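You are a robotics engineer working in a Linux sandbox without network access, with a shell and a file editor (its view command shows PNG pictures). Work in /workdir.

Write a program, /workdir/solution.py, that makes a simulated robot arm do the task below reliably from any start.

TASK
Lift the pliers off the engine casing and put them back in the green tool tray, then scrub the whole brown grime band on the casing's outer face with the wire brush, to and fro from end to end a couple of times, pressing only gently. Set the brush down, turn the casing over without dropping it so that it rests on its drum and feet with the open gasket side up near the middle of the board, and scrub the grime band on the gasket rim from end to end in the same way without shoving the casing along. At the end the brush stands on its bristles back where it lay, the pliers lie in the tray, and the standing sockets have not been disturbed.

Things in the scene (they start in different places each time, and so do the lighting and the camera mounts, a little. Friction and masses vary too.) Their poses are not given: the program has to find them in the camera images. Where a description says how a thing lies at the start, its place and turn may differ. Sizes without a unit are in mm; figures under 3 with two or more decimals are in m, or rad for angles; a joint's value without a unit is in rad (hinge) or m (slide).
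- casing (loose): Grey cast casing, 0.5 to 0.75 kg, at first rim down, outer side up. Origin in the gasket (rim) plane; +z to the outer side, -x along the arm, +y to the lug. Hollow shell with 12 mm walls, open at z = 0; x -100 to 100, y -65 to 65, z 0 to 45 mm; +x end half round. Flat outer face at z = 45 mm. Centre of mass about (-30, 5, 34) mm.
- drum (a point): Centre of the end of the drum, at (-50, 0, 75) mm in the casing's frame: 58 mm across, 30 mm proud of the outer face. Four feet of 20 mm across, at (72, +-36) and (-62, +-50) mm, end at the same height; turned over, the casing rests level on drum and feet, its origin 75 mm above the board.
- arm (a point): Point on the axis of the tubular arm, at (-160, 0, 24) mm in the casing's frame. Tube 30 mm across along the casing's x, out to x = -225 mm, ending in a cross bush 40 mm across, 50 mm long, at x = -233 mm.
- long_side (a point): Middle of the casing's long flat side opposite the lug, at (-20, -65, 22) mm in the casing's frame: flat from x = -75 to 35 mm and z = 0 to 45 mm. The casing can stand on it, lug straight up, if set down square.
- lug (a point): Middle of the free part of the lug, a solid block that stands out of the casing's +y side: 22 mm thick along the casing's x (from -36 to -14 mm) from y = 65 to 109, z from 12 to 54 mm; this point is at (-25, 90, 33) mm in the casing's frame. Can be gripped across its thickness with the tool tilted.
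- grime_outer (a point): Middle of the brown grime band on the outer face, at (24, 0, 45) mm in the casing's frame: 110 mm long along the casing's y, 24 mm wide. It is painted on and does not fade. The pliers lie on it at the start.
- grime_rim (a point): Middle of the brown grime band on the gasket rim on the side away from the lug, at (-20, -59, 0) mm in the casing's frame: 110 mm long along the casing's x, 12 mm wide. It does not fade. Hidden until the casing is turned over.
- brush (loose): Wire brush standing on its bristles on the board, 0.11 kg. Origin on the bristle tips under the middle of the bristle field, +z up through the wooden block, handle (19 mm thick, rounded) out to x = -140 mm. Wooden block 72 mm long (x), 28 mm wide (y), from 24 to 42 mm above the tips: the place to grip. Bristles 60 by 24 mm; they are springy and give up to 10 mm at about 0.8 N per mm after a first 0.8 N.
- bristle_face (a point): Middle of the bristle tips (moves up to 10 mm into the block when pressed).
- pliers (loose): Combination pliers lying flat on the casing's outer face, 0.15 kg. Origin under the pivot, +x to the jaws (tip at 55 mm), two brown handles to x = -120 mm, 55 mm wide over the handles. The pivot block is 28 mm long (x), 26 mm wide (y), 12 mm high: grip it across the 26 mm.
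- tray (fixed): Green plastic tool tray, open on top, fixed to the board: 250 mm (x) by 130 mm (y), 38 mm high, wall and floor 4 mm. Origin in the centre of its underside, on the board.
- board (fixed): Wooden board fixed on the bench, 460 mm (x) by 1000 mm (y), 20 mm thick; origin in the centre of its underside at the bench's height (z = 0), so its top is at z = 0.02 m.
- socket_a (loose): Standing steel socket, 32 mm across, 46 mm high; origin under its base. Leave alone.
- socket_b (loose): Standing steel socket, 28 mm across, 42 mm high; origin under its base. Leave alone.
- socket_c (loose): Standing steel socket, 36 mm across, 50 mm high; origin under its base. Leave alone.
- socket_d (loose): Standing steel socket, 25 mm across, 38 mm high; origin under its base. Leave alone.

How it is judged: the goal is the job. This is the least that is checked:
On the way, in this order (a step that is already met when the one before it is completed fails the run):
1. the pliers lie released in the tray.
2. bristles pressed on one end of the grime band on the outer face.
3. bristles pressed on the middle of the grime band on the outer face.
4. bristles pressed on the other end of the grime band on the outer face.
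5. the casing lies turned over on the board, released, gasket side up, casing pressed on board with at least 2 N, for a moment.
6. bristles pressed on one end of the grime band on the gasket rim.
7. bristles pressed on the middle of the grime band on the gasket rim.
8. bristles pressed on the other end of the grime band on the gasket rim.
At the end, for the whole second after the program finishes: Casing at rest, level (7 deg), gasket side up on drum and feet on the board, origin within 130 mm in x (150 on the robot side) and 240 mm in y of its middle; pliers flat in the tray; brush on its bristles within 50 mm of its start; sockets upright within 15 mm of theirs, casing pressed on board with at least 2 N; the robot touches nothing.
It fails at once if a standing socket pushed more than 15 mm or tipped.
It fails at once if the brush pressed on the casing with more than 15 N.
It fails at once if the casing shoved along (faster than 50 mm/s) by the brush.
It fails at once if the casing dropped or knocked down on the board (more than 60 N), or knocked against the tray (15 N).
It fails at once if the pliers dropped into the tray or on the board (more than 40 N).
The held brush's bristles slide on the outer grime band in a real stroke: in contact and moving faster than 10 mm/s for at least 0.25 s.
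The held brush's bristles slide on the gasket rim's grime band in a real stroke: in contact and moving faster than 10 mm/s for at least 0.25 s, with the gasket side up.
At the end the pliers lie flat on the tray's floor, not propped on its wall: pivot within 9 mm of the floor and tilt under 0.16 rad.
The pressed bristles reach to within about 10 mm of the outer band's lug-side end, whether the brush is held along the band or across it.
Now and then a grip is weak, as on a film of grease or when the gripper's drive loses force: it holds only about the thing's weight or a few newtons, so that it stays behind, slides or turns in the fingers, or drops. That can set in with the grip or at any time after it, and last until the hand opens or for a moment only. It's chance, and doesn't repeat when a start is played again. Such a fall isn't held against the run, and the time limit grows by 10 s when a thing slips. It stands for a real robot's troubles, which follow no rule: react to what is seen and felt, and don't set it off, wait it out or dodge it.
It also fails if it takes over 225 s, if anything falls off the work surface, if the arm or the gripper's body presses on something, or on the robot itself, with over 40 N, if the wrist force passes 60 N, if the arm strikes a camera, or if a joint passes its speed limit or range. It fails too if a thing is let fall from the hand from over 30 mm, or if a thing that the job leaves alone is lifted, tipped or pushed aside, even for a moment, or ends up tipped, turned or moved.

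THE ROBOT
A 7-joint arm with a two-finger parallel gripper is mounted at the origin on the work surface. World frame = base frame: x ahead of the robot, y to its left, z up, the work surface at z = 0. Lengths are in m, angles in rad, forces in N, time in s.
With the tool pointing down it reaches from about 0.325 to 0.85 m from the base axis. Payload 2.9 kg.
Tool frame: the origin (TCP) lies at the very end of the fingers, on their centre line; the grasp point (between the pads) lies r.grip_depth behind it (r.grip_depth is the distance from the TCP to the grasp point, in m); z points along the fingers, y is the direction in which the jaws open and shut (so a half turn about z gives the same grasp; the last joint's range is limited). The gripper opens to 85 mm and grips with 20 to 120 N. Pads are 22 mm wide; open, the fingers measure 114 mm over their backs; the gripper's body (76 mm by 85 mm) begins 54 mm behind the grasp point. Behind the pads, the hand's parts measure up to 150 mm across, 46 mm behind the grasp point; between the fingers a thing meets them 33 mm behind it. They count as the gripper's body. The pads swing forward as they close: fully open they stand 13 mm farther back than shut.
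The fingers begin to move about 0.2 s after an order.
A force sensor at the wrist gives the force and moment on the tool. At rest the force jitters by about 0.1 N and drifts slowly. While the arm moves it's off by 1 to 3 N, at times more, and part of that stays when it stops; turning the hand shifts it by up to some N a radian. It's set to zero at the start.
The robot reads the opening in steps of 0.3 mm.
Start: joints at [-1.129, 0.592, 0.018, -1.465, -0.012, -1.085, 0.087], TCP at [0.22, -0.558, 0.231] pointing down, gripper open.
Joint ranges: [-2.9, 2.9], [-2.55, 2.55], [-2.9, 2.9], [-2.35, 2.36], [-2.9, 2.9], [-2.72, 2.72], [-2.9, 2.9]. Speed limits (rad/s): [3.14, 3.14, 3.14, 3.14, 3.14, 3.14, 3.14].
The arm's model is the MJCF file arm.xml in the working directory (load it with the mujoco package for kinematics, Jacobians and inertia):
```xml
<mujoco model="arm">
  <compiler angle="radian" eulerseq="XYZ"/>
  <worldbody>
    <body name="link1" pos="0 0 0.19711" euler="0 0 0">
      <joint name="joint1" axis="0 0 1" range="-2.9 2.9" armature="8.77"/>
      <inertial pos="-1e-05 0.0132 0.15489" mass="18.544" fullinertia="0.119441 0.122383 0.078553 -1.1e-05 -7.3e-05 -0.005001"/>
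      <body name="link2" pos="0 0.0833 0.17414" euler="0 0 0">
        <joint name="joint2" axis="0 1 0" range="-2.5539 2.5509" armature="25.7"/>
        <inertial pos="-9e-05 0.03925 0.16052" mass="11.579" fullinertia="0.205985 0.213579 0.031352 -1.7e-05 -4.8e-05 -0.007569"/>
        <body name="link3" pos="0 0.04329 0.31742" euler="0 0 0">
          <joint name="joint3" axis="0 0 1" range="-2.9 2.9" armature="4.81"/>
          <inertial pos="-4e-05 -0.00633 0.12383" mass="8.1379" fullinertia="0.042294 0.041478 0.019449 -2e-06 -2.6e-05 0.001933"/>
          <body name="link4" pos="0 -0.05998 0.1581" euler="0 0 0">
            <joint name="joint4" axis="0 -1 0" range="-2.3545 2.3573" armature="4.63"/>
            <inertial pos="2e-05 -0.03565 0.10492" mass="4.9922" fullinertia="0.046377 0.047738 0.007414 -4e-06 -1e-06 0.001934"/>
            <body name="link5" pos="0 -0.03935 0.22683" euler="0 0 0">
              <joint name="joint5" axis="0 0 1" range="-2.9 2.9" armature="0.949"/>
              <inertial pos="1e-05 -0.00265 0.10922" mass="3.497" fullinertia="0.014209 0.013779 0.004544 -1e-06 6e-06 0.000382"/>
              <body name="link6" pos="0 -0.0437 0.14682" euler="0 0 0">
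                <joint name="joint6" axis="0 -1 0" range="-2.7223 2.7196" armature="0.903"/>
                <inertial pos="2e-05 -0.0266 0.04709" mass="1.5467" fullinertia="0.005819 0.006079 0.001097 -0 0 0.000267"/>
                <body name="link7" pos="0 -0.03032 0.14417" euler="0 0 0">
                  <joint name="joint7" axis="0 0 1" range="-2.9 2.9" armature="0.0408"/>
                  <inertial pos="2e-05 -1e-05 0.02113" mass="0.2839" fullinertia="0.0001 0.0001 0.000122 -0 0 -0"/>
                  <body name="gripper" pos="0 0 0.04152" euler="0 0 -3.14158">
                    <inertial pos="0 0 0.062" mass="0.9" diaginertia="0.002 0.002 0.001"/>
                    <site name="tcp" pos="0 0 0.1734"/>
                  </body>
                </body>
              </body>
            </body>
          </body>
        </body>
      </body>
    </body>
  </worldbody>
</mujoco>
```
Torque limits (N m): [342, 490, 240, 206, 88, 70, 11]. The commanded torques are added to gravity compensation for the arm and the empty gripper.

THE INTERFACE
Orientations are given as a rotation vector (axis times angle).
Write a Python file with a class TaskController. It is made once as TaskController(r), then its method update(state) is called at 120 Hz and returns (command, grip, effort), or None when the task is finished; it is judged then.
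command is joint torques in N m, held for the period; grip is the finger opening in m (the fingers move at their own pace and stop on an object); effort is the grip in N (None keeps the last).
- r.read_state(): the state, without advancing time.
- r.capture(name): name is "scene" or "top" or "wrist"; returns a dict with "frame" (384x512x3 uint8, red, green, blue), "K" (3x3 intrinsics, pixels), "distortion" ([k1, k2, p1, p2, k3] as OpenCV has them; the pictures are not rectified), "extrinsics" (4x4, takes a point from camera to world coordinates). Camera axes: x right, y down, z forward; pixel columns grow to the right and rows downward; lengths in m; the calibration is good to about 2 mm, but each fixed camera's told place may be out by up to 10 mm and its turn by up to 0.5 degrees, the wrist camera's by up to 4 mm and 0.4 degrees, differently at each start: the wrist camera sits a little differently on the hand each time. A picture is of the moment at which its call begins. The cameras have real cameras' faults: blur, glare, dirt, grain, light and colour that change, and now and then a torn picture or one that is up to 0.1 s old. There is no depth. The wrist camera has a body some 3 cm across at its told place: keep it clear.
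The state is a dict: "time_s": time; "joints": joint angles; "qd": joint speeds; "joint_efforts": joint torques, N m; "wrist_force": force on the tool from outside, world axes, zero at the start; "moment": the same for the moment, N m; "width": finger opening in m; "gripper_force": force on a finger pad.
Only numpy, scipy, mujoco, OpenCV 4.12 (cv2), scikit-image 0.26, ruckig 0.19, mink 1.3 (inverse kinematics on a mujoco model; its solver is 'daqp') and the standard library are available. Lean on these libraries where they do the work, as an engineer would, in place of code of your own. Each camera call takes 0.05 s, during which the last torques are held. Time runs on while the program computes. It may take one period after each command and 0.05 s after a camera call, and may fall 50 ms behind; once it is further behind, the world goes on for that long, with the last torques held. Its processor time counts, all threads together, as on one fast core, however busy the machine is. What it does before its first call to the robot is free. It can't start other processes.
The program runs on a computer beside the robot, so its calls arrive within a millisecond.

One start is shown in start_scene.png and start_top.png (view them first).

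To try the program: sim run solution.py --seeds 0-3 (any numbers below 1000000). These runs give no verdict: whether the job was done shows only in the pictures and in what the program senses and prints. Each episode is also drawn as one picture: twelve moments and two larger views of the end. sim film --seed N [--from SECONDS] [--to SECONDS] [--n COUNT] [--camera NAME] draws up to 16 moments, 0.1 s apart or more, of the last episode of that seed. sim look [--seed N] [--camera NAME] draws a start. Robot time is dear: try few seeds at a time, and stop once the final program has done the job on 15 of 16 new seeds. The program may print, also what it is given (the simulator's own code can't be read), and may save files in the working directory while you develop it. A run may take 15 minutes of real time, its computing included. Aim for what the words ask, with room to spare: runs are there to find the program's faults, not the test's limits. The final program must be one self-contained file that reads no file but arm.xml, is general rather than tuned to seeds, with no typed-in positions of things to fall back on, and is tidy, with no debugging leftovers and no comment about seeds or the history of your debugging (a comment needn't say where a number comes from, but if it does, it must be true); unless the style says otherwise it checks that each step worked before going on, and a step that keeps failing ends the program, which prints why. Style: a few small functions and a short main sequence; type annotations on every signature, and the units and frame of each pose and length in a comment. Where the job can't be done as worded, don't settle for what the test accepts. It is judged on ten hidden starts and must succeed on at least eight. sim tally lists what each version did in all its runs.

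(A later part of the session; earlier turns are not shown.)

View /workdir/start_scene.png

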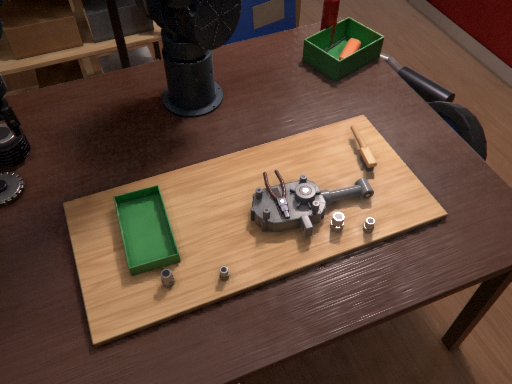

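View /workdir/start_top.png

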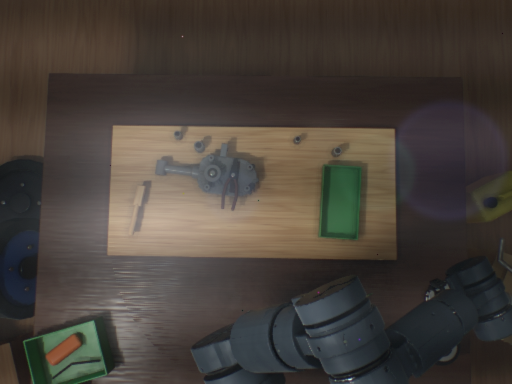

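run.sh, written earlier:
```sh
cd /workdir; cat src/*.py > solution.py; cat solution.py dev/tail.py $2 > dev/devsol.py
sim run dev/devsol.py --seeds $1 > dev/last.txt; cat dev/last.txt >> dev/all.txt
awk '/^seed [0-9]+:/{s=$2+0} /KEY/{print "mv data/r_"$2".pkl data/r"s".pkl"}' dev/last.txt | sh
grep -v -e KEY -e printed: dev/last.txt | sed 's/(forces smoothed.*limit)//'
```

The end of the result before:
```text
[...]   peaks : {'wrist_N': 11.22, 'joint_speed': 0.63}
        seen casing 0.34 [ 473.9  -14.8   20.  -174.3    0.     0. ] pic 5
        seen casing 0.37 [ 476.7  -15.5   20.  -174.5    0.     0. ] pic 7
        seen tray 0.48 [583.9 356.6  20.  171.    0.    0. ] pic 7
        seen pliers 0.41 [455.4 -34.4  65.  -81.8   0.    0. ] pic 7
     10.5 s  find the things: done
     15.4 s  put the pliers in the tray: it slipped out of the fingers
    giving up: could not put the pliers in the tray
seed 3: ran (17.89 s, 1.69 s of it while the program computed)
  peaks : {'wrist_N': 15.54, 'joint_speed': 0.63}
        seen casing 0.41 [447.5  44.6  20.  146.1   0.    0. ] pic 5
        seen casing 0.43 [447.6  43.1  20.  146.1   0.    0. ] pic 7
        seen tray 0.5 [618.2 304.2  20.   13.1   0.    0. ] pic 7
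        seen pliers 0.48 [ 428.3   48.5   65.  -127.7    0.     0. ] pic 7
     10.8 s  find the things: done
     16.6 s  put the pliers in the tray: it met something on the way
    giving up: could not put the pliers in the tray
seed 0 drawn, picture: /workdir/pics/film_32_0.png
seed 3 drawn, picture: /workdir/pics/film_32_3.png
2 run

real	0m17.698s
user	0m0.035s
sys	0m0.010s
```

```bash
cd /workdir; cat > dev/pl.py <<'E'
from an1 import *
log=pickle.load(open(f'data/r{sys.argv[1]}.pkl','rb'))[0];log=[l for l in log if float(sys.argv[2])<l['time_s']<float(sys.argv[3])];g=lambda k:np.array([l[k] for l in log])
X=np.array([fk(l['joints'])[0] for l in log])
plot([('z',X[:,2]),('F',g('wrist_force')),('Mo',g('moment')),('w',g('width')*1e3),('gf',np.c_[g('gripper_force'),g('effort')])],g('time_s'),f'pics/pl{sys.argv[4] if len(sys.argv)>4 else 0}.png')
E
python dev/pl.py 0 11 20; python dev/pl.py 3 11 20 1; sim film --seed 3 --from 14.5 --to 17.5 --n 12 --camera wrist
```

View /workdir/pics/pl0.png

View /workdir/pics/pl1.png

```text
picture: /workdir/pics/part_0_3.png
```

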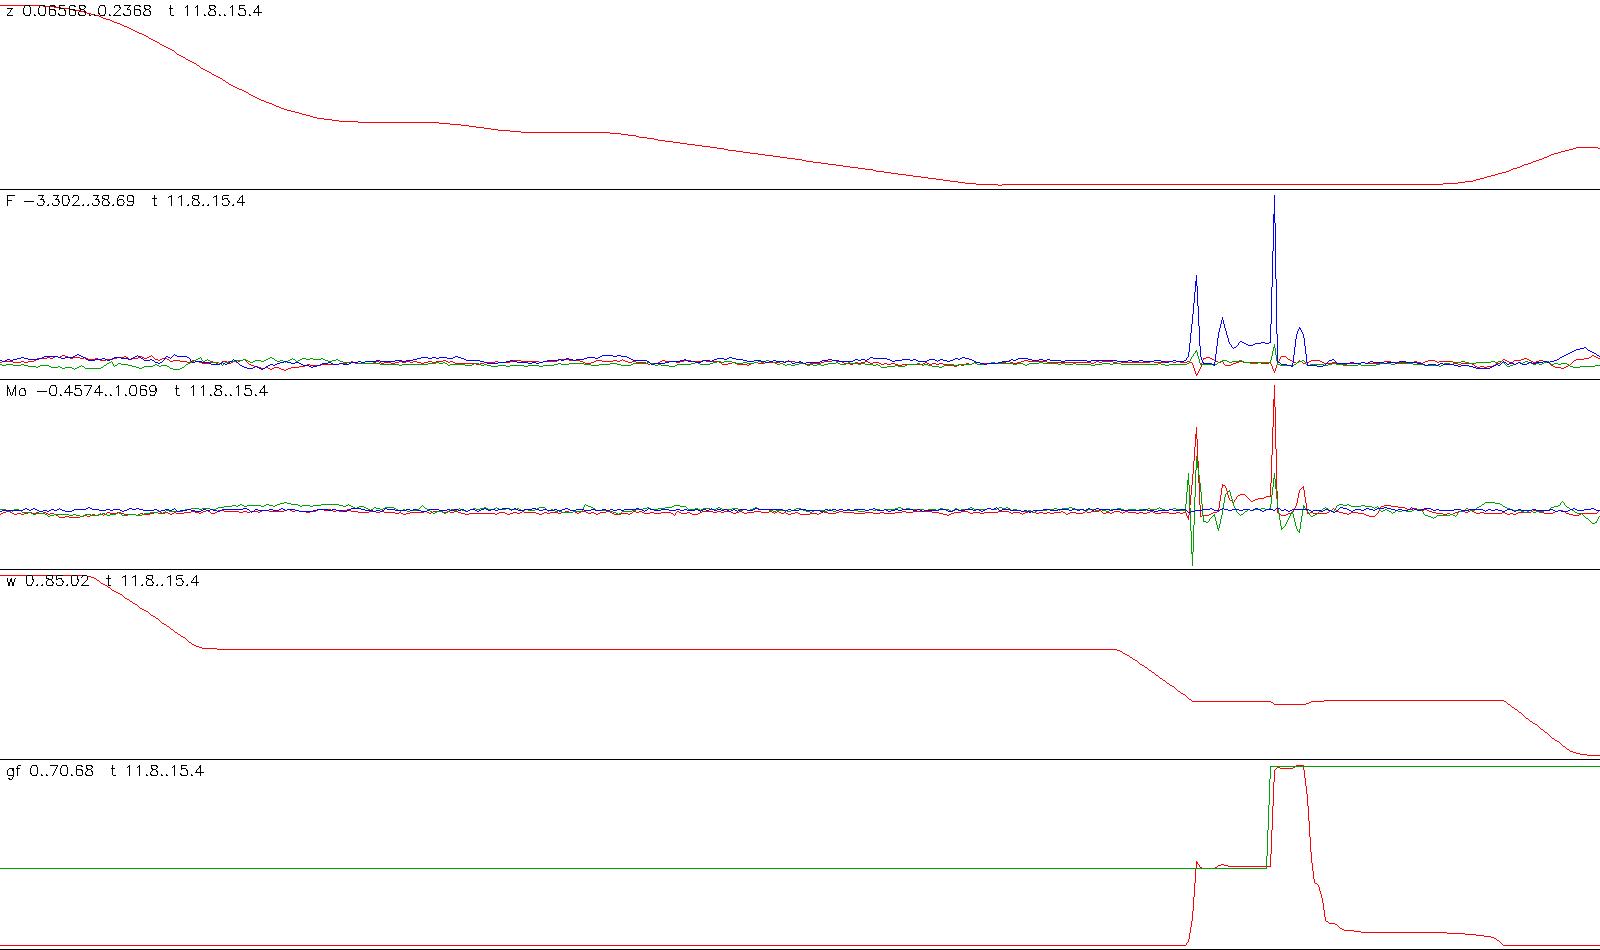

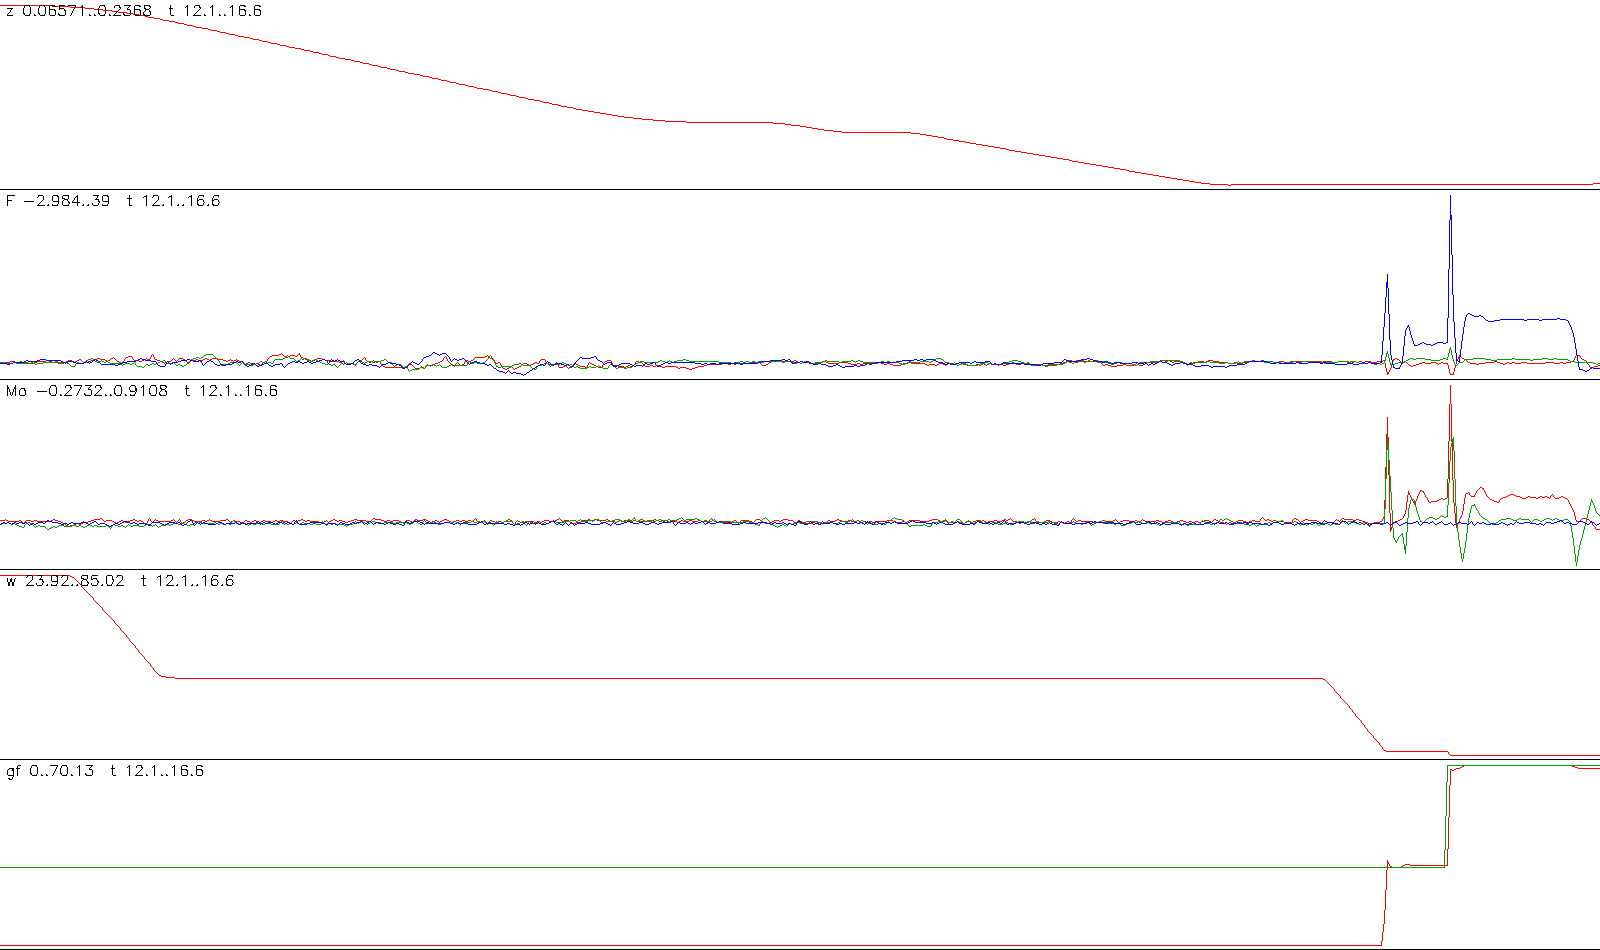

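```bash
cd /workdir; PYTHONPATH=dev python - <<'E'
from ed import ed
ed('src/35_hand.py','0.024, 30.0','0.024, 20.0','''    arm.effort, arm.held = effort, arm.state["width"]
    yield from arm.wait(0.3)
''','''    arm.held = arm.state["width"]
    yield from squeeze(arm, effort)
''','''def grasp(''','''def squeeze(arm: Arm, effort: float) -> Steps:
    """Change the grip to `effort` (N) gradually: a step would jolt the wrist."""
    for arm.effort in np.linspace(arm.effort, effort, 48):
        yield


def grasp(''','''    jolted = jolt(arm, limit)
    stopped = yield from arm.follow(poses, speed, turn, lambda: jolted() or not arm.holding())
''','''    limit += np.linalg.norm(arm.wrench()[:3])
    stopped = yield from arm.follow(poses, speed, turn,
                                    lambda: np.linalg.norm(arm.wrench(4)[:3]) > limit or not arm.holding())
''','''    arm.held = None
''','''    arm.held = None
    yield from squeeze(arm, 20.0)
''','backed(pose, 0.05), height)','backed(pose, 0.06), height)')
ed('src/60_casing.py','poses[0], 0.05','poses[0], 0.06')
ed('dev/tail.py',"        if out is None:","""        wk = bool(a.held) and st['gripper_force'] < 0.5 * a.effort
        if wk != getattr(self, 'wk', False): print('    WEAK' if wk else '    weak over', round(st['time_s'], 2), round(st['width'], 4))
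        self.wk = wk
        if out is None:""")
E
time sh dev/run.sh 2,3,5
```

```text
seed 2: ran (118.41 s, 4.91 s of it while the program computed)
  peaks : {'wrist_N': 7.39, 'joint_speed': 0.64}
        seen casing 0.38 [ 491.7    3.6   20.  -161.8    0.     0. ] pic 5
        seen casing 0.37 [ 493.9    6.2   20.  -161.7    0.     0. ] pic 7
        seen tray 0.43 [516.5 308.4  20.    3.8   0.    0. ] pic 7
        seen pliers 0.39 [476.4 -12.7  65.  -76.4   0.    0. ] pic 7
     10.6 s  find the things: done
        seen pliers 0.3 [ 485.2  305.6   24.  -174.1    0.     0. ] pic 8
     22.6 s  put the pliers in the tray: done
        seen brush 0.26 [ 450.  -445.8   20.  -165.3    0.     0. ] pic 11
    press 3.37 -2.18
    press 3.4 -2.29
    press 3.59 -2.38
    press 3.43 -2.31
     53.1 s  scrub the outer face: done
        seen casing 0.42 [ 493.8    6.2   20.  -161.8    0.     0. ] pic 14
    plan [ 0.551  0.025 -2.824  0.     0.   ] [ 0.62   0.    -3.086  1.571  0.007] 0.012
    held [(0.35, array([-0.    ,  0.0003, -0.0017,  0.004 , -0.0002]))] [0.35, 0.36, 0.35, 0.33, 0.08]
    lowered 0.007086348356689642
        seen casing 0.42 [ 562.5  -38.8   85.  -176.8    0.    90. ] pic 19
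    plan [ 0.62  -0.001 -3.085  1.571  0.   ] [ 0.62  -0.001 -3.085  3.142  0.007] 0.012
    held [(0.34, array([-0.0006,  0.0008, -0.0004,  0.0052,  0.0015]))] [0.34, 0.33, 0.29, 0.22, 0.23]
    lowered 0.00668899736331216
        seen casing 0.35 [ 560.7   -4.2   95.1 -176.5    0.   180. ] pic 24
     87.5 s  turn the casing over: done
        seen brush 0.26 [ 449.6 -447.5   20.  -165.     0.     0. ] pic 27
    press 2.99 -2.08
    press 3.34 -2.53
    press 3.77 -2.67
    press 3.29 -2.43
    116.8 s  scrub the gasket rim: done
seed 3: ran (113.83 s, 5.03 s of it while the program computed)
  peaks : {'wrist_N': 8.98, 'joint_speed': 0.63}
        seen casing 0.41 [447.5  44.6  20.  146.1   0.    0. ] pic 5
        seen casing 0.43 [447.6  43.1  20.  146.1   0.    0. ] pic 7
        seen tray 0.5 [618.2 304.2  20.   13.1   0.    0. ] pic 7
        seen pliers 0.48 [ 428.3   48.5   65.  -127.7    0.     0. ] pic 7
     10.8 s  find the things: done
        seen pliers 0.32 [ 588.6  296.7   24.  -165.1    0.     0. ] pic 8
     23.4 s  put the pliers in the tray: done
        seen brush 0.32 [ 475.2 -394.2   20.   -37.1    0.     0. ] pic 11
    press 2.87 -1.69
    press 3.58 -2.23
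    press 3.27 -2.17
    press 3.47 -2.36
     52.4 s  scrub the outer face: done
        seen casing 0.46 [447.4  43.   20.  146.1   0.    0. ] pic 14
    plan [0.497 0.01  2.55  0.    0.   ] [ 0.621 -0.     3.074  1.571  0.007] 0.012
    held [(0.37, array([-0.0003, -0.0008, -0.0038,  0.0158,  0.001 ]))] [0.37, 0.38, 0.37, 0.18, 0.05]
    lowered 0.007351249018941297
        seen casing 0.41 [558.8 -32.7  85.  176.3   0.   90. ] pic 19
    plan [ 0.621 -0.002  3.078  1.571  0.   ] [ 0.621 -0.002  3.078  3.142  0.007] 0.012
    held [(0.35, array([-0.0001, -0.0011, -0.0012,  0.0318,  0.0028]))] [0.35, 0.36, 0.37, 0.23, 0.25]
    lowered 0.0072850238533783765
        seen casing 0.38 [561.3   1.7  95.1 176.7   0.  180. ] pic 24
     84.0 s  turn the casing over: done
        seen brush 0.33 [ 474.6 -395.7   20.   -36.8    0.     0. ] pic 27
    press 3.0 -1.98
    press 3.45 -2.42
    press 3.71 -2.47
    press 3.47 -2.29
    112.2 s  scrub the gasket rim: done
seed 5: ran (110.32 s, 4.88 s of it while the program computed)
  peaks : {'wrist_N': 10.09, 'joint_speed': 0.65}
        seen casing 0.38 [488.7 111.1  20.  172.2   0.    0. ] pic 5
        seen casing 0.39 [485.7 112.   20.  172.3   0.    0. ] pic 7
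        seen tray 0.55 [527.2 335.8  20.   10.3   0.    0. ] pic 7
        seen pliers 0.44 [ 467.4  109.9   65.  -102.     0.     0. ] pic 7
     10.5 s  find the things: done
        seen pliers 0.33 [558.8 340.7  24.    7.7   0.    0. ] pic 8
     22.3 s  put the pliers in the tray: done
        seen brush 0.24 [ 498.4 -278.3   20.   140.7    0.     0. ] pic 11
    press 3.24 -2.08
    press 3.49 -2.31
    press 3.41 -2.32
    press 3.07 -2.4
     51.0 s  scrub the outer face: done
        seen casing 0.46 [485.5 111.9  20.  172.3   0.    0. ] pic 14
    plan [0.545 0.104 3.007 0.    0.   ] [ 0.621 -0.001  3.007  1.571  0.007] 0.012
    held [(0.37, array([-0.0009, -0.0005, -0.0117,  0.0034,  0.001 ]))] [0.37, 0.29, 0.36, 0.31, 0.07]
    lowered 0.006887672860000915
        seen casing 0.43 [556.  -28.1  85.  172.2   0.   90. ] pic 19
    plan [ 0.62  -0.002  3.005  1.571  0.   ] [ 0.62  -0.002  3.005  3.142  0.007] 0.012
    held [(0.33, array([-0.0005,  0.0003, -0.0074, -0.0207, -0.0015]))] [0.33, 0.34, 0.32, 0.14, 0.22]
    lowered 0.007152573522252556
        seen casing 0.38 [560.9   6.4  95.1 172.2   0.  180. ] pic 24
     86.3 s  turn the casing over: done
        seen brush 0.23 [ 492.3 -278.1   20.   -43.     0.     0. ] pic 27
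    press 2.92 -1.88
    press 3.19 -2.4
    press 3.71 -2.67
    press 3.44 -2.48
    108.7 s  scrub the gasket rim: the arm cannot reach [ 0.51 -0.29  0.14  2.46  0.    0.  ]
    giving up: could not scrub the gasket rim
seed 2 drawn, picture: /workdir/pics/film_35_2.png
seed 3 drawn, picture: /workdir/pics/film_35_3.png
seed 5 drawn, picture: /workdir/pics/film_35_5.png
3 run

real	1m20.390s
user	0m0.038s
sys	0m0.012s
```

```bash
cd /workdir; cat >> dev/vz.py <<'E'
def run(s):
    log,pics,found,c=pickle.load(open(f'data/r{s}.pkl','rb'))
    cell=Cell.__new__(Cell);vars(cell).update(c)
    return log,[View(n,cs,cell.mounts,o) for n,cs,o,t in pics],found,cell
SH={s.name:s for s in (BOARD,TRAY,CASING,PLIERS,BRUSH)}
E
cat > dev/sh.py <<'E'
from vz import *
ims=[]
for s in sys.argv[2:]:
    log,V,found,cell=run(s)
    for n,w,sc,k in found:
        if n==sys.argv[1] and k>7:
            for v in V[k-3:k]:
                if v.camera=='wrist': im=draw(v,[(SH[n],w)],1)[:260];cv2.putText(im,f'{s} {k} {sc:.2f}',(5,15),0,.5,(0,255,0));ims.append(im)
grid(ims,4,'pics/m.png')
E
python dev/sh.py casing 2 3; cp pics/m.png pics/w0.png; python dev/sh.py brush 2 3 5
```

View /workdir/pics/film_35_2.png

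View /workdir/pics/m.png

View /workdir/pics/w0.png

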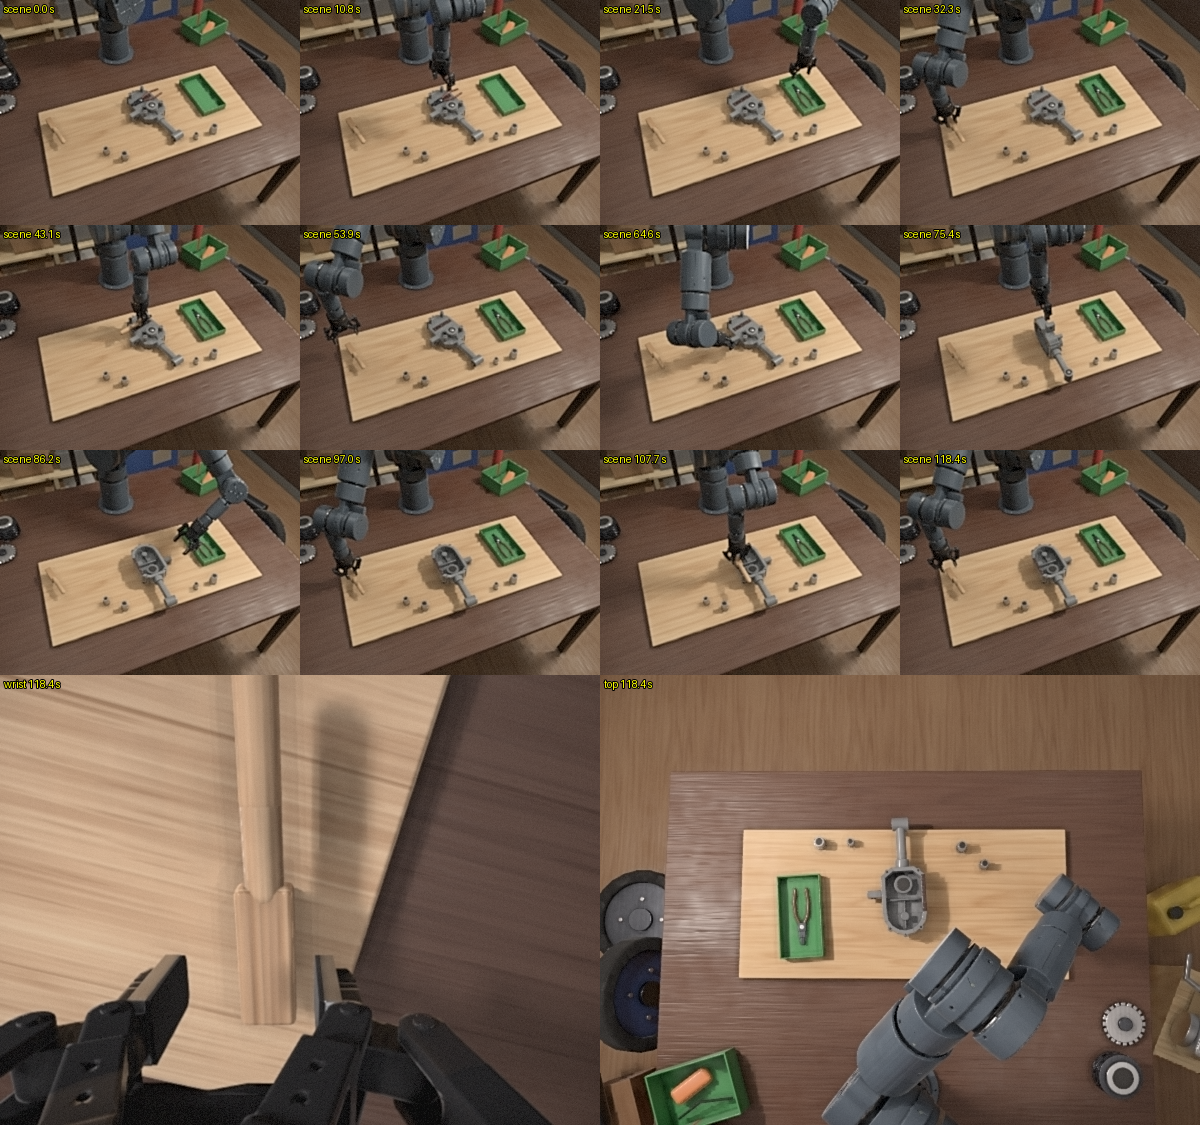

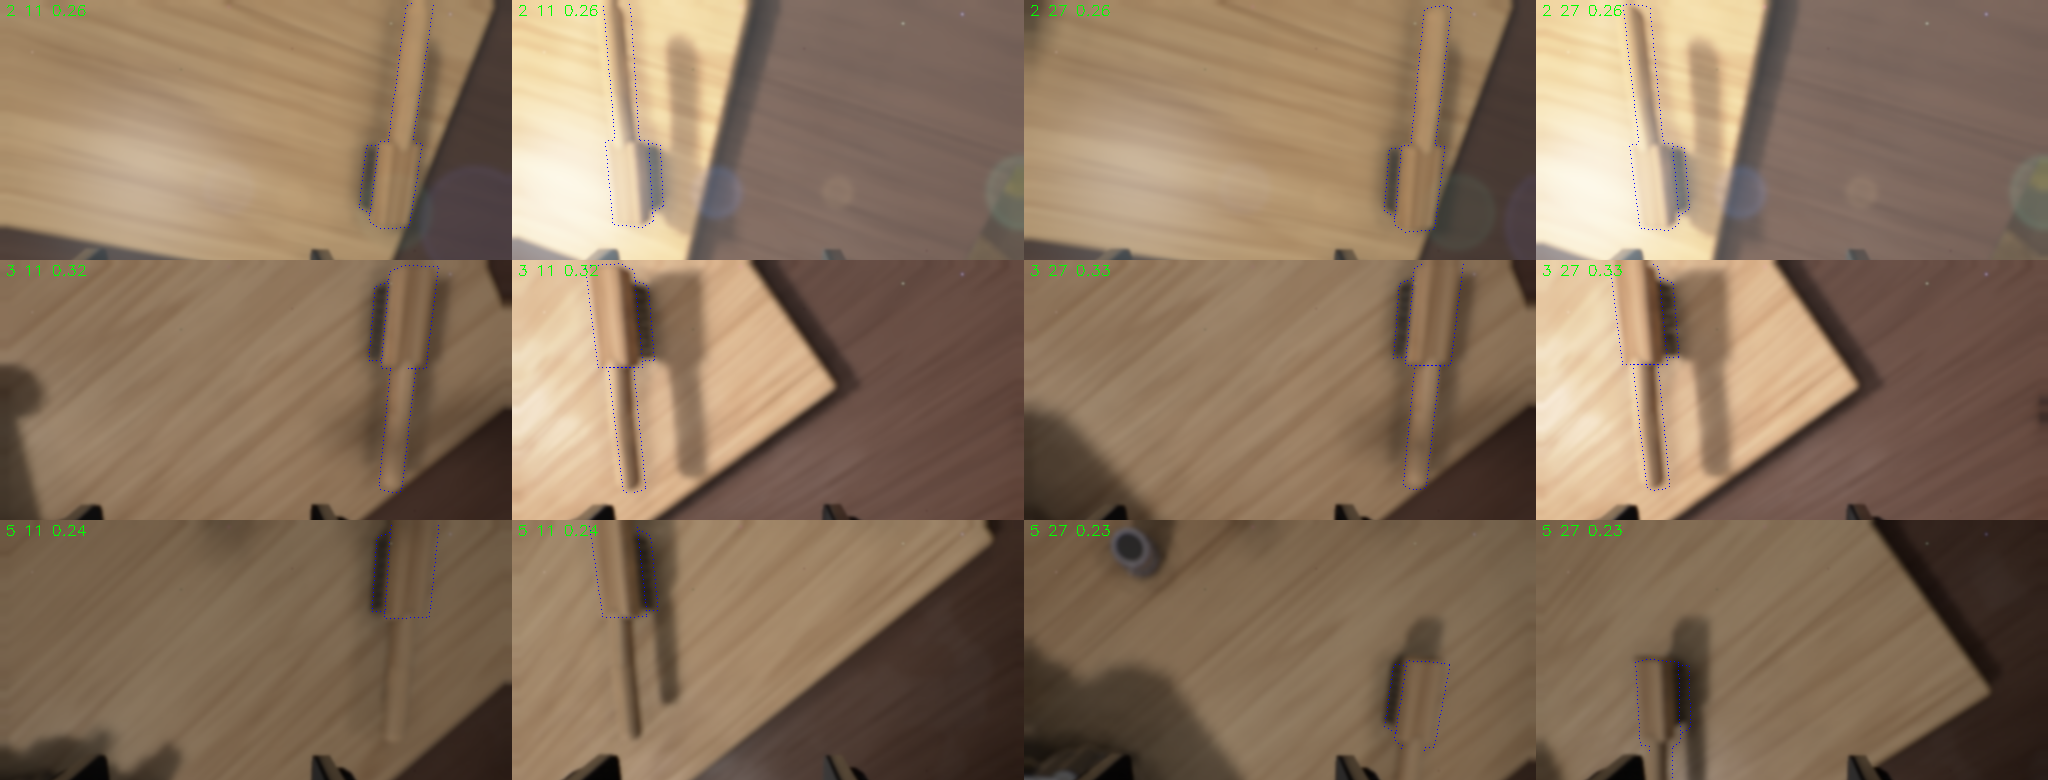

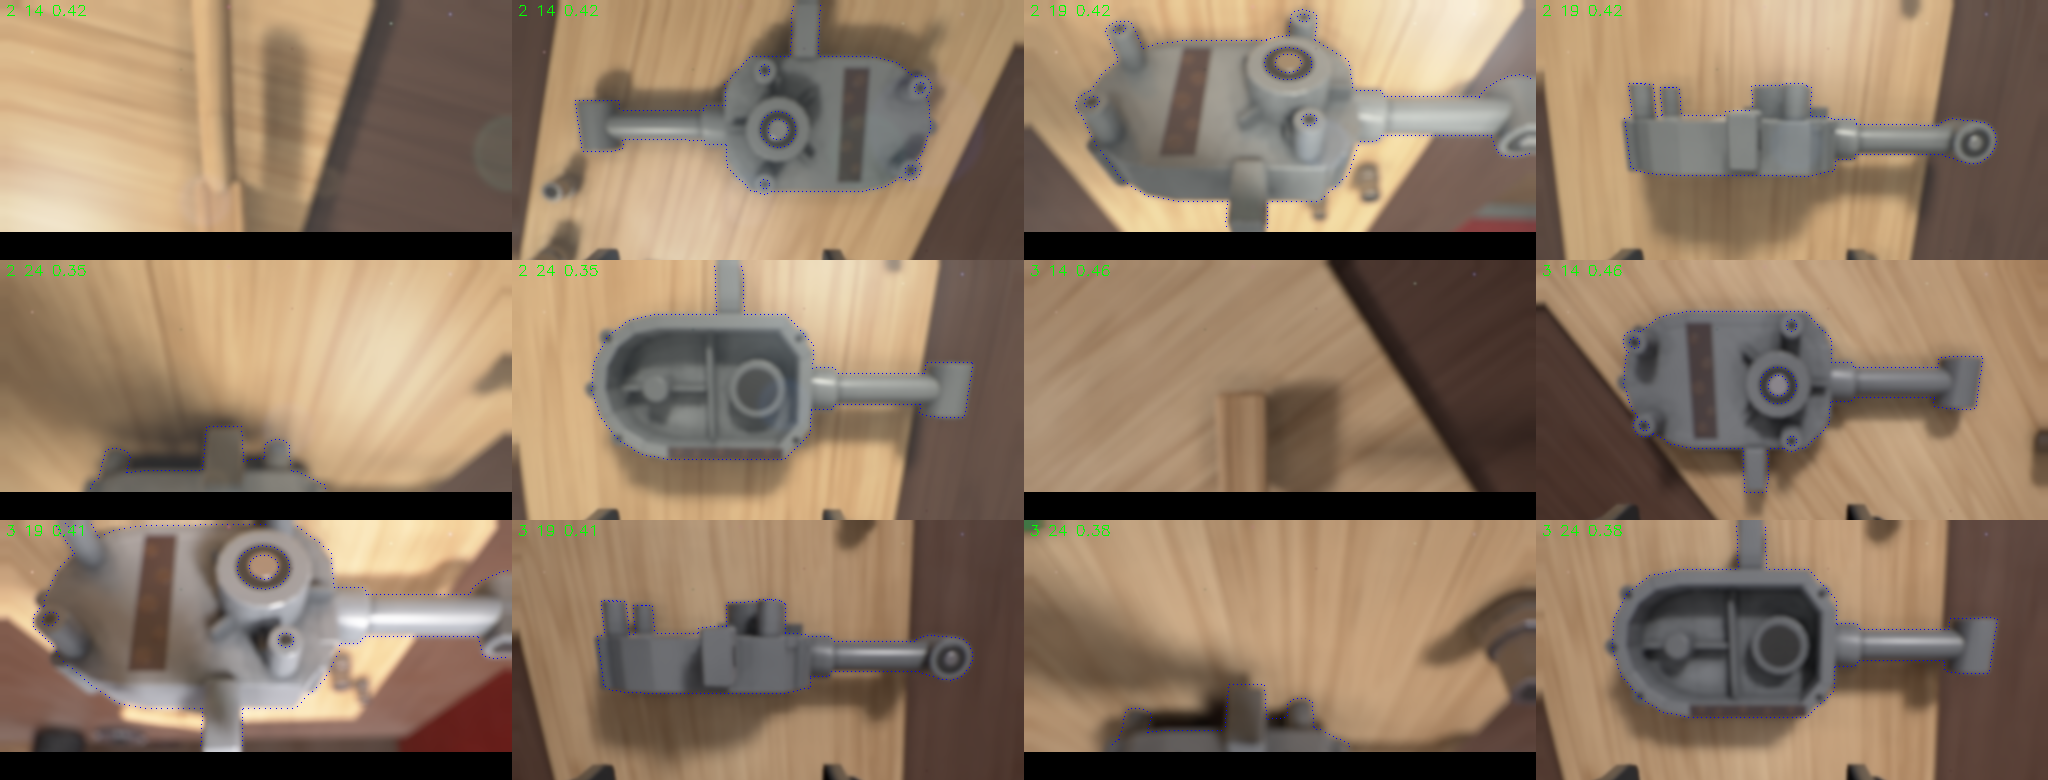

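```bash
cd /workdir; PYTHONPATH=dev python - <<'E'
from ed import ed
ed('src/20_vision.py','''    score: float  # mean edge likeness on the outline, 0 to 1
    where: Frame
''','''    score: float  # mean edge likeness on the visible outline, 0 to 1
    evidence: float  # likeness summed above chance, so that outline out of sight counts for nothing
    where: Frame


def best(sightings: Iterable[Sighting]) -> Sighting:
    return max(sightings, key=lambda found: found.evidence)
''','Sighting(0.0, where)','Sighting(0.0, 0.0, where)','Sighting(score, where)','Sighting(score, (score - 0.1) * len(rates), where)',
'max((fit(shape, guess, views, rounds=2) for guess in guesses), key=lambda found: found.score)','best(fit(shape, guess, views, rounds=2) for guess in guesses)')
ed('src/00_head.py','Generator, Iterator','Generator, Iterable, Iterator')
ed('src/60_casing.py','best = np.argsort(-merit)[:150]','short = np.argsort(-merit)[:150]','sites[best], merit[best]','sites[short], merit[short]')
s=open('src/40_cell.py').read()
s=s[:s.index('def find_brush')]+'''def look_from_both_sides(cell: Cell, thing: Frame, slant: float) -> Steps:
    """Views of the pliers or the brush from their left and right, and one from the scene camera."""
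    middle = apply(thing, (-0.045, 0, 0.02))
    yaw = nearest_yaw(cell, middle, heading(thing))
    near = np.copysign(slant, -apply(np.linalg.inv(frame(middle, yaw)), cell.arm.pose[:3])[1])
    return [(yield from look_at(cell, middle, yaw, 0.31, near)), (yield from look_at(cell, middle, yaw, 0.31, -near)),
            (yield from snap(cell, "scene"))]


def propped(shape: Shape, views: list[View], area: Array) -> Sighting:
    """The best fit of a thing that may lie tilted on top of others."""
    guesses = [next(candidates(shape, shape.resting(floor=BOARD_Z + height), views, area, 36))
               for height in (0.01, 0.035, 0.06)]
    middle = shape.corners.mean(axis=0)
    rough = best(fit(shape, guess @ frame(middle, pitch=pitch) @ frame(-middle), views, 0.01, FREE)
                 for guess, pitch in product(guesses, (-0.35, 0, 0.35)))
    return fit(shape, rough.where, views, 0.005, FREE)


def find_pliers(cell: Cell, lost: bool) -> Steps:
    area = ~away_from(cell.pliers[None, :3, 3], 0.3 if lost else 0.1)
    rests = [PLIERS.resting(floor=BOARD_Z + height) for height in (0, 0.004, 0.045)]
    if lost:
        cell.pliers = search(PLIERS, rests[1:], (yield from overview(cell)), area & cell.on_board(), 3).where
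    views = yield from look_from_both_sides(cell, cell.pliers, 0.5)
    area = ~away_from(cell.pliers[None, :3, 3], 0.15) & cell.on_board()
    flat = fit(PLIERS, search(PLIERS, rests, views, area).where, views, 0.003)
    tilted = propped(PLIERS, views, area)
    print("pliers", flat.evidence, tilted.evidence)
    cell.pliers = trusted(PLIERS, tilted if tilted.evidence > 1.25 * flat.evidence else flat)


def find_brush(cell: Cell, lost: bool, earlier: Sequence[View] = ()) -> Steps:
    """Look at the brush from both sides, where its bristles show."""
    others = cell.things(CASING, TRAY, PLIERS, SOCKET)
    views = yield from look_from_both_sides(cell, cell.brush, 1.0)
    for view in views:
        view.single_out_brush(cell.board, others)
    rough = search(BRUSH, [BRUSH.resting()], [*views, *earlier], ~away_from(cell.brush[None, :3, 3], 0.15), 5)
    cell.brush = trusted(BRUSH, fit(BRUSH, rough.where, views, 0.003), 0.12)


'''
s=s.replace("views, area, 5).where\n","views, area, 5).where\n    yield from find_brush(cell, False, views)\n    cell.brush_home = cell.brush\n")
open('src/40_cell.py','w').write(s)
ed('src/20_vision.py','FREE = np.ones(6)','FREE = np.array([1.0, 1, 1, 3, 1, 1])')
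ed('src/50_jobs.py','''    view = yield from look_at(cell, cell.tray[:3, 3], arm.pose[3], 0.33)
    cell.pliers = trusted(PLIERS, fit(PLIERS, tool_frame(goal) @ np.linalg.inv(hold), [view]))
''','''    cell.pliers = tool_frame(goal) @ np.linalg.inv(hold)
    yield from find_pliers(cell, False)
''','''    yield from find_brush(cell)
''','','''    cell.brush = cell.brush_home
''','''    cell.brush = cell.brush_home
    yield from find_brush(cell, False)
''','        print("press", round(press, 2), round((arm.pose[2] - start[2]) * 1000, 2))','        print("press", round(press, 2), round((arm.pose[2] - start[2]) * 1000, 2), end="; ")')
ed('src/70_main.py','tries: int = 1','tries: int = 2','''{setback}")
''','''{setback}")
            yield from release(cell.arm)
            if "pliers" in name: yield from find_pliers(cell, True)
            if "scrub" in name: yield from find_brush(cell, True)
''')
E
time sh dev/run.sh 0,1,4,6,7,8,9,10 | grep -v -e 'pic [57]$' -e drawn
```

```text
seed 0: ran (119.84 s, 6.75 s of it while the program computed)
  peaks : {'wrist_N': 10.87, 'joint_speed': 0.63}
        seen brush 0.18 [ 421.9 -251.1   20.    73.     0.     0. ] pic 10
     15.1 s  find the things: done
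    pliers 81.14263514280319 67.24123307466506
        seen pliers 0.28 [552.3 361.8  24.  172.3   0.    0. ] pic 13
     29.1 s  put the pliers in the tray: done
    press 2.84 -1.59; press 3.46 -2.17; press 3.36 -2.2; press 3.39 -2.32;     seen brush 0.2 [ 409.1 -246.5   20.    79.6    0.     0. ] pic 16
     58.6 s  scrub the outer face: done
        seen casing 0.45 [ 476.6  -15.3   20.  -174.5    0.     0. ] pic 19
    plan [ 0.536 -0.009 -3.045  0.    -0.   ] [ 0.536 -0.009 -3.045  1.571  0.007] 0.012
    held [(0.28, array([-0.0009,  0.0009, -0.0093, -0.0144,  0.0004]))] [0.28, 0.28, 0.26, 0.24, 0.06]
    lowered 0.0070201231911267425
        seen casing 0.33 [ 479.   -50.3   85.  -174.4    0.    90. ] pic 24
    plan [ 0.535 -0.01  -3.044  1.571  0.   ] [ 0.535 -0.01  -3.044  3.142  0.007] 0.012
    held [(0.35, array([-0.001 ,  0.003 , -0.0066, -0.0604, -0.0057]))] [0.35, 0.36, 0.31, 0.23, 0.2]
    lowered 0.006953898025563808
        seen casing 0.32 [ 475.4  -15.2   95.1 -174.3    0.   180. ] pic 29
     89.7 s  turn the casing over: done
    press 2.91 -1.88; press 2.91 -2.4; press 3.78 -2.92; press 3.46 -2.67;     seen brush 0.19 [ 410.5 -248.3   20.    71.5    0.     0. ] pic 32
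    117.4 s  scrub the gasket rim: done
seed 1: stopped at 108.58 s: the force at the wrist passed 60 N (108.58 s, 6.45 s of it while the program computed)
  peaks : {'wrist_N': 60.24, 'joint_speed': 0.63}
        seen brush 0.18 [ 521.8  374.    20.  -105.4    0.     0. ] pic 10
     16.3 s  find the things: done
    pliers 77.79807763695716 75.1884867310524
        seen pliers 0.28 [ 653.5 -282.5   24.    -2.7    0.     0. ] pic 13
     29.7 s  put the pliers in the tray: done
     34.5 s  scrub the outer face: the fingers met something on their way in
        seen brush 0.18 [530.1 372.4  20.  -99.1   0.    0. ] pic 16
    press 3.31 -1.88; press 3.78 -2.05; press 3.28 -1.8; press 3.35 -1.99;     seen brush 0.19 [ 506.8  378.1   20.  -113.1    0.     0. ] pic 19
     68.9 s  scrub the outer face: done
        seen casing 0.42 [646.2 -11.1  20.  -65.8   0.    0. ] pic 22
    plan [ 0.622  0.044 -1.149  0.    -0.   ] [ 0.5    0.    -0.102  0.     0.007] 0.012
    held [(0.4, array([ 0.0036,  0.    ,  0.0019,  0.0534, -0.0011]))] [0.4, 0.4, 0.4, 0.19, 0.28]
    lowered 0.007020123191126722
        seen casing 0.41 [559.7  -6.3  20.   -5.9   0.    0. ] pic 27
    plan [ 0.5   -0.    -0.103  0.     0.   ] [ 0.5   -0.    -0.103  1.571  0.007] 0.012
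        WEAK 93.95 0.0213
        weak over 94.42 0.0205
    held [(0.26, array([ 0.0006,  0.0039, -0.0067,  0.0112,  0.0016]))] [0.26, 0.2, 0.24, 0.13, 0.05]
    lowered 0.00721879868781547
        seen casing 0.31 [563.9  40.9  85.   -5.7   0.   90. ] pic 32
    plan [ 0.501  0.012 -0.099  1.571  0.   ] [ 0.501  0.012 -0.099  3.142  0.007] 0.012
seed 4: ran (121.12 s, 6.64 s of it while the program computed)
  peaks : {'wrist_N': 7.95, 'joint_speed': 0.64}
        seen brush 0.25 [ 454.4  418.3   20.  -157.8    0.     0. ] pic 10
     15.3 s  find the things: done
    pliers 78.82692419886588 83.76787000894547
        seen pliers 0.28 [ 503.2 -400.7   24.   177.4    0.     0. ] pic 13
     29.4 s  put the pliers in the tray: done
    press 3.18 -2.08; press 3.57 -2.36; press 3.42 -2.29; press 3.45 -2.37;     seen brush 0.23 [ 454.   419.2   20.  -157.4    0.     0. ] pic 16
     58.6 s  scrub the outer face: done
        seen casing 0.44 [558.   95.5  20.  145.3   0.    0. ] pic 19
    plan [0.607 0.061 2.535 0.    0.   ] [ 0.622 -0.     3.059  1.571  0.007] 0.012
    held [(0.34, array([-0.0015,  0.0013, -0.0274, -0.0143,  0.0007]))] [0.34, 0.32, 0.34, 0.18, 0.08]
    lowered 0.006953898025563815
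        seen casing 0.37 [558.4 -30.7  85.  175.2   0.   90. ] pic 24
    plan [ 0.621 -0.001  3.059  1.571  0.   ] [ 0.621 -0.001  3.059  3.142  0.007] 0.012
    held [(0.36, array([ 0.    ,  0.0011,  0.0029, -0.0389, -0.0027]))] [0.36, 0.34, 0.3, 0.36, 0.27]
    lowered 0.006821447694437988
        seen casing 0.39 [560.8   4.   95.1 175.3   0.  180. ] pic 29
     89.6 s  turn the casing over: done
    press 3.47 -2.58; press 3.44 -2.61; press 3.96 -2.66; press 3.1 -2.26;     seen brush 0.23 [ 453.4  420.1   20.  -158.4    0.     0. ] pic 32
    118.7 s  scrub the gasket rim: done
seed 6: ran (49.18 s, 4.55 s of it while the program computed)
  peaks : {'wrist_N': 7.84, 'joint_speed': 0.63}
        seen brush 0.22 [ 367.5 -323.1   20.  -126.7    0.     0. ] pic 10
     15.3 s  find the things: done
    pliers 75.37189712524413 74.22417259216309
        seen pliers 0.27 [ 481.8  341.5   24.  -170.3    0.     0. ] pic 13
     29.1 s  put the pliers in the tray: done
     33.8 s  scrub the outer face: the fingers met something on their way in
        seen brush 0.2 [ 361.6 -326.    20.  -127.     0.     0. ] pic 16
     42.1 s  scrub the outer face: the fingers met something on their way in
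        seen brush 0.21 [ 359.  -326.3   20.  -125.8    0.     0. ] pic 19
    giving up: could not scrub the outer face
seed 7: ran (135.51 s, 7.34 s of it while the program computed)
  peaks : {'wrist_N': 6.24, 'joint_speed': 0.64}
        seen brush 0.26 [471.3 375.1  20.  -75.4   0.    0. ] pic 10
     15.6 s  find the things: done
    pliers 94.28538051843643 98.37669348716736
        seen pliers 0.32 [ 564.6 -292.2   24.     0.     0.     0. ] pic 13
     30.4 s  put the pliers in the tray: done
    press 3.13 -2.18; press 3.41 -2.51; press 3.34 -2.58; press 3.59 -2.72;     seen brush 0.25 [470.2 374.5  20.  -74.8   0.    0. ] pic 16
     60.8 s  scrub the outer face: done
        seen casing 0.42 [629.   98.5  20.  -44.1   0.    0. ] pic 19
    plan [ 0.586  0.14  -0.77   0.     0.   ] [ 0.5    0.031 -0.247  0.     0.007] 0.012
    held [(0.37, array([-0.0002, -0.0002,  0.0065, -0.0289, -0.0035]))] [0.37, 0.38, 0.37, 0.08, 0.27]
    lowered 0.007086348356689642
        seen casing 0.38 [558.4  16.8  20.  -13.9   0.    0. ] pic 24
    plan [ 0.5    0.031 -0.243  0.     0.   ] [ 0.5    0.031 -0.243  1.571  0.007] 0.012
    held [(0.3, array([ 0.0029,  0.0059, -0.0184,  0.0665,  0.0012]))] [0.3, 0.29, 0.29, 0.09, 0.08]
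    lowered 0.007086348356689642
        seen casing 0.35 [570.6  63.1  85.  -14.1   0.   90. ] pic 29
    plan [ 0.504  0.044 -0.246  1.571  0.   ] [ 0.504  0.044 -0.246  3.142  0.007] 0.012
    held [(0.34, array([-0.0032,  0.0003, -0.0021, -0.0107, -0.0008]))] [0.34, 0.34, 0.29, 0.16, 0.28]
    lowered 0.006556547032186326
        seen casing 0.34 [561.8  30.   95.1 -13.8   0.  180. ] pic 34
    104.4 s  turn the casing over: done
    press 3.33 -2.28; press 3.8 -2.43; press 3.51 -2.17; press 3.29 -2.16;     seen brush 0.26 [470.9 375.5  20.  -75.8   0.    0. ] pic 37
    133.0 s  scrub the gasket rim: done
seed 8: ran (56.75 s, 4.53 s of it while the program computed)
  peaks : {'wrist_N': 6.83, 'joint_speed': 0.64}
        seen brush 0.2 [ 484.3 -480.    20.  -144.     0.     0. ] pic 10
     16.0 s  find the things: done
    pliers 105.99275304079056 108.49021115303039
        seen pliers 0.34 [527.5 351.5  24.   -0.6   0.    0. ] pic 13
     30.4 s  put the pliers in the tray: done
     36.3 s  scrub the outer face: the fingers closed to 18 mm, not 28 mm
        seen brush 0.23 [ 514.  -461.3   20.  -141.5    0.     0. ] pic 16
     47.3 s  scrub the outer face: the fingers closed to 18 mm, not 28 mm
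        seen brush 0.22 [ 563.7 -412.    20.    38.9    0.     0. ] pic 19
    giving up: could not scrub the outer face
seed 9: ran (132.32 s, 7.41 s of it while the program computed)
  peaks : {'wrist_N': 6.31, 'joint_speed': 0.64}
        seen brush 0.23 [ 382.1 -200.    20.    79.3    0.     0. ] pic 10
     14.8 s  find the things: done
    pliers 102.83354649543762 100.33809102773667
        seen pliers 0.34 [509.7 300.1  24.    6.3   0.    0. ] pic 13
     28.8 s  put the pliers in the tray: done
    press 3.23 -1.98; press 3.41 -2.22; press 3.41 -2.3; press 3.58 -2.38;     seen brush 0.21 [ 383.3 -200.    20.    79.7    0.     0. ] pic 16
     58.4 s  scrub the outer face: done
        seen casing 0.43 [618.7  50.4  20.   27.3   0.    0. ] pic 19
    plan [0.565 0.023 0.476 0.    0.   ] [ 0.519 -0.     0.214  0.     0.007] 0.012
    held [(0.33, array([-0.0004, -0.0008, -0.0063, -0.0232, -0.0042]))] [0.33, 0.3, 0.28, 0.12, 0.17]
    lowered 0.006887672860000894
        seen casing 0.37 [577.4  12.8  20.   12.2   0.    0. ] pic 24
    plan [0.519 0.    0.213 0.    0.   ] [0.519 0.    0.213 1.571 0.007] 0.012
    held [(0.24, array([-0.0006,  0.002 , -0.0076,  0.0672, -0.0011]))] [0.24, 0.24, 0.22, 0.08, 0.07]
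    lowered 0.007086348356689642
        seen casing 0.34 [570.   48.1  85.   12.1   0.   90. ] pic 29
    plan [0.519 0.001 0.211 1.571 0.   ] [0.519 0.001 0.211 3.142 0.007] 0.012
    held [(0.3, array([-0.0015, -0.0014, -0.0063, -0.0604, -0.0062]))] [0.3, 0.3, 0.27, 0.37, 0.23]
    lowered 0.0064240967010605055
        seen casing 0.35 [577.   13.8  95.1  11.9   0.  180. ] pic 34
    102.5 s  turn the casing over: done
    press 2.96 -1.78; press 3.22 -2.26; press 3.35 -2.51; press 3.67 -2.64;     seen brush 0.19 [ 385.9 -195.1   20.    75.1    0.     0. ] pic 37
    129.8 s  scrub the gasket rim: done
seed 10: ran (124.47 s, 6.49 s of it while the program computed)
  peaks : {'wrist_N': 6.79, 'joint_speed': 0.64}
        seen brush 0.19 [ 431.9  399.4   20.  -150.     0.     0. ] pic 10
     15.7 s  find the things: done
    pliers 70.48143951892852 65.9473643541336
        seen pliers 0.26 [ 507.3 -393.    24.  -166.7    0.     0. ] pic 13
     29.8 s  put the pliers in the tray: done
    press 3.11 -1.88; press 3.39 -2.22; press 3.89 -2.32; press 3.04 -1.97;     seen brush 0.19 [ 434.4  395.1   20.  -151.5    0.     0. ] pic 16
     59.8 s  scrub the outer face: done
        seen casing 0.46 [582.4  -5.3  20.  124.    0.    0. ] pic 19
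    plan [ 0.616 -0.055  2.164  0.     0.   ] [ 0.601 -0.03   2.95   1.571  0.007] 0.012
    held [(0.32, array([-0.0007,  0.0005, -0.0074, -0.0141,  0.0001]))] [0.32, 0.31, 0.3, 0.23, 0.06]
    lowered 0.007351249018941297
        seen casing 0.39 [534.6 -53.9  85.  169.1   0.   90. ] pic 24
    plan [ 0.6   -0.031  2.951  1.571  0.   ] [ 0.6   -0.031  2.951  3.142  0.007] 0.012
    held [(0.36, array([ 0.0003,  0.001 , -0.0013, -0.0326, -0.0022]))] [0.36, 0.35, 0.34, 0.35, 0.21]
    lowered 0.006887672860000901
        seen casing 0.41 [541.5 -19.8  95.1 169.2   0.  180. ] pic 29
     92.9 s  turn the casing over: done
    press 3.0 -1.69; press 3.44 -2.12; press 3.55 -2.17; press 3.41 -2.13;     seen brush 0.21 [ 433.9  394.5   20.  -151.2    0.     0. ] pic 32
    122.0 s  scrub the gasket rim: done
8 run

real	3m7.053s
user	0m0.045s
sys	0m0.016s
```

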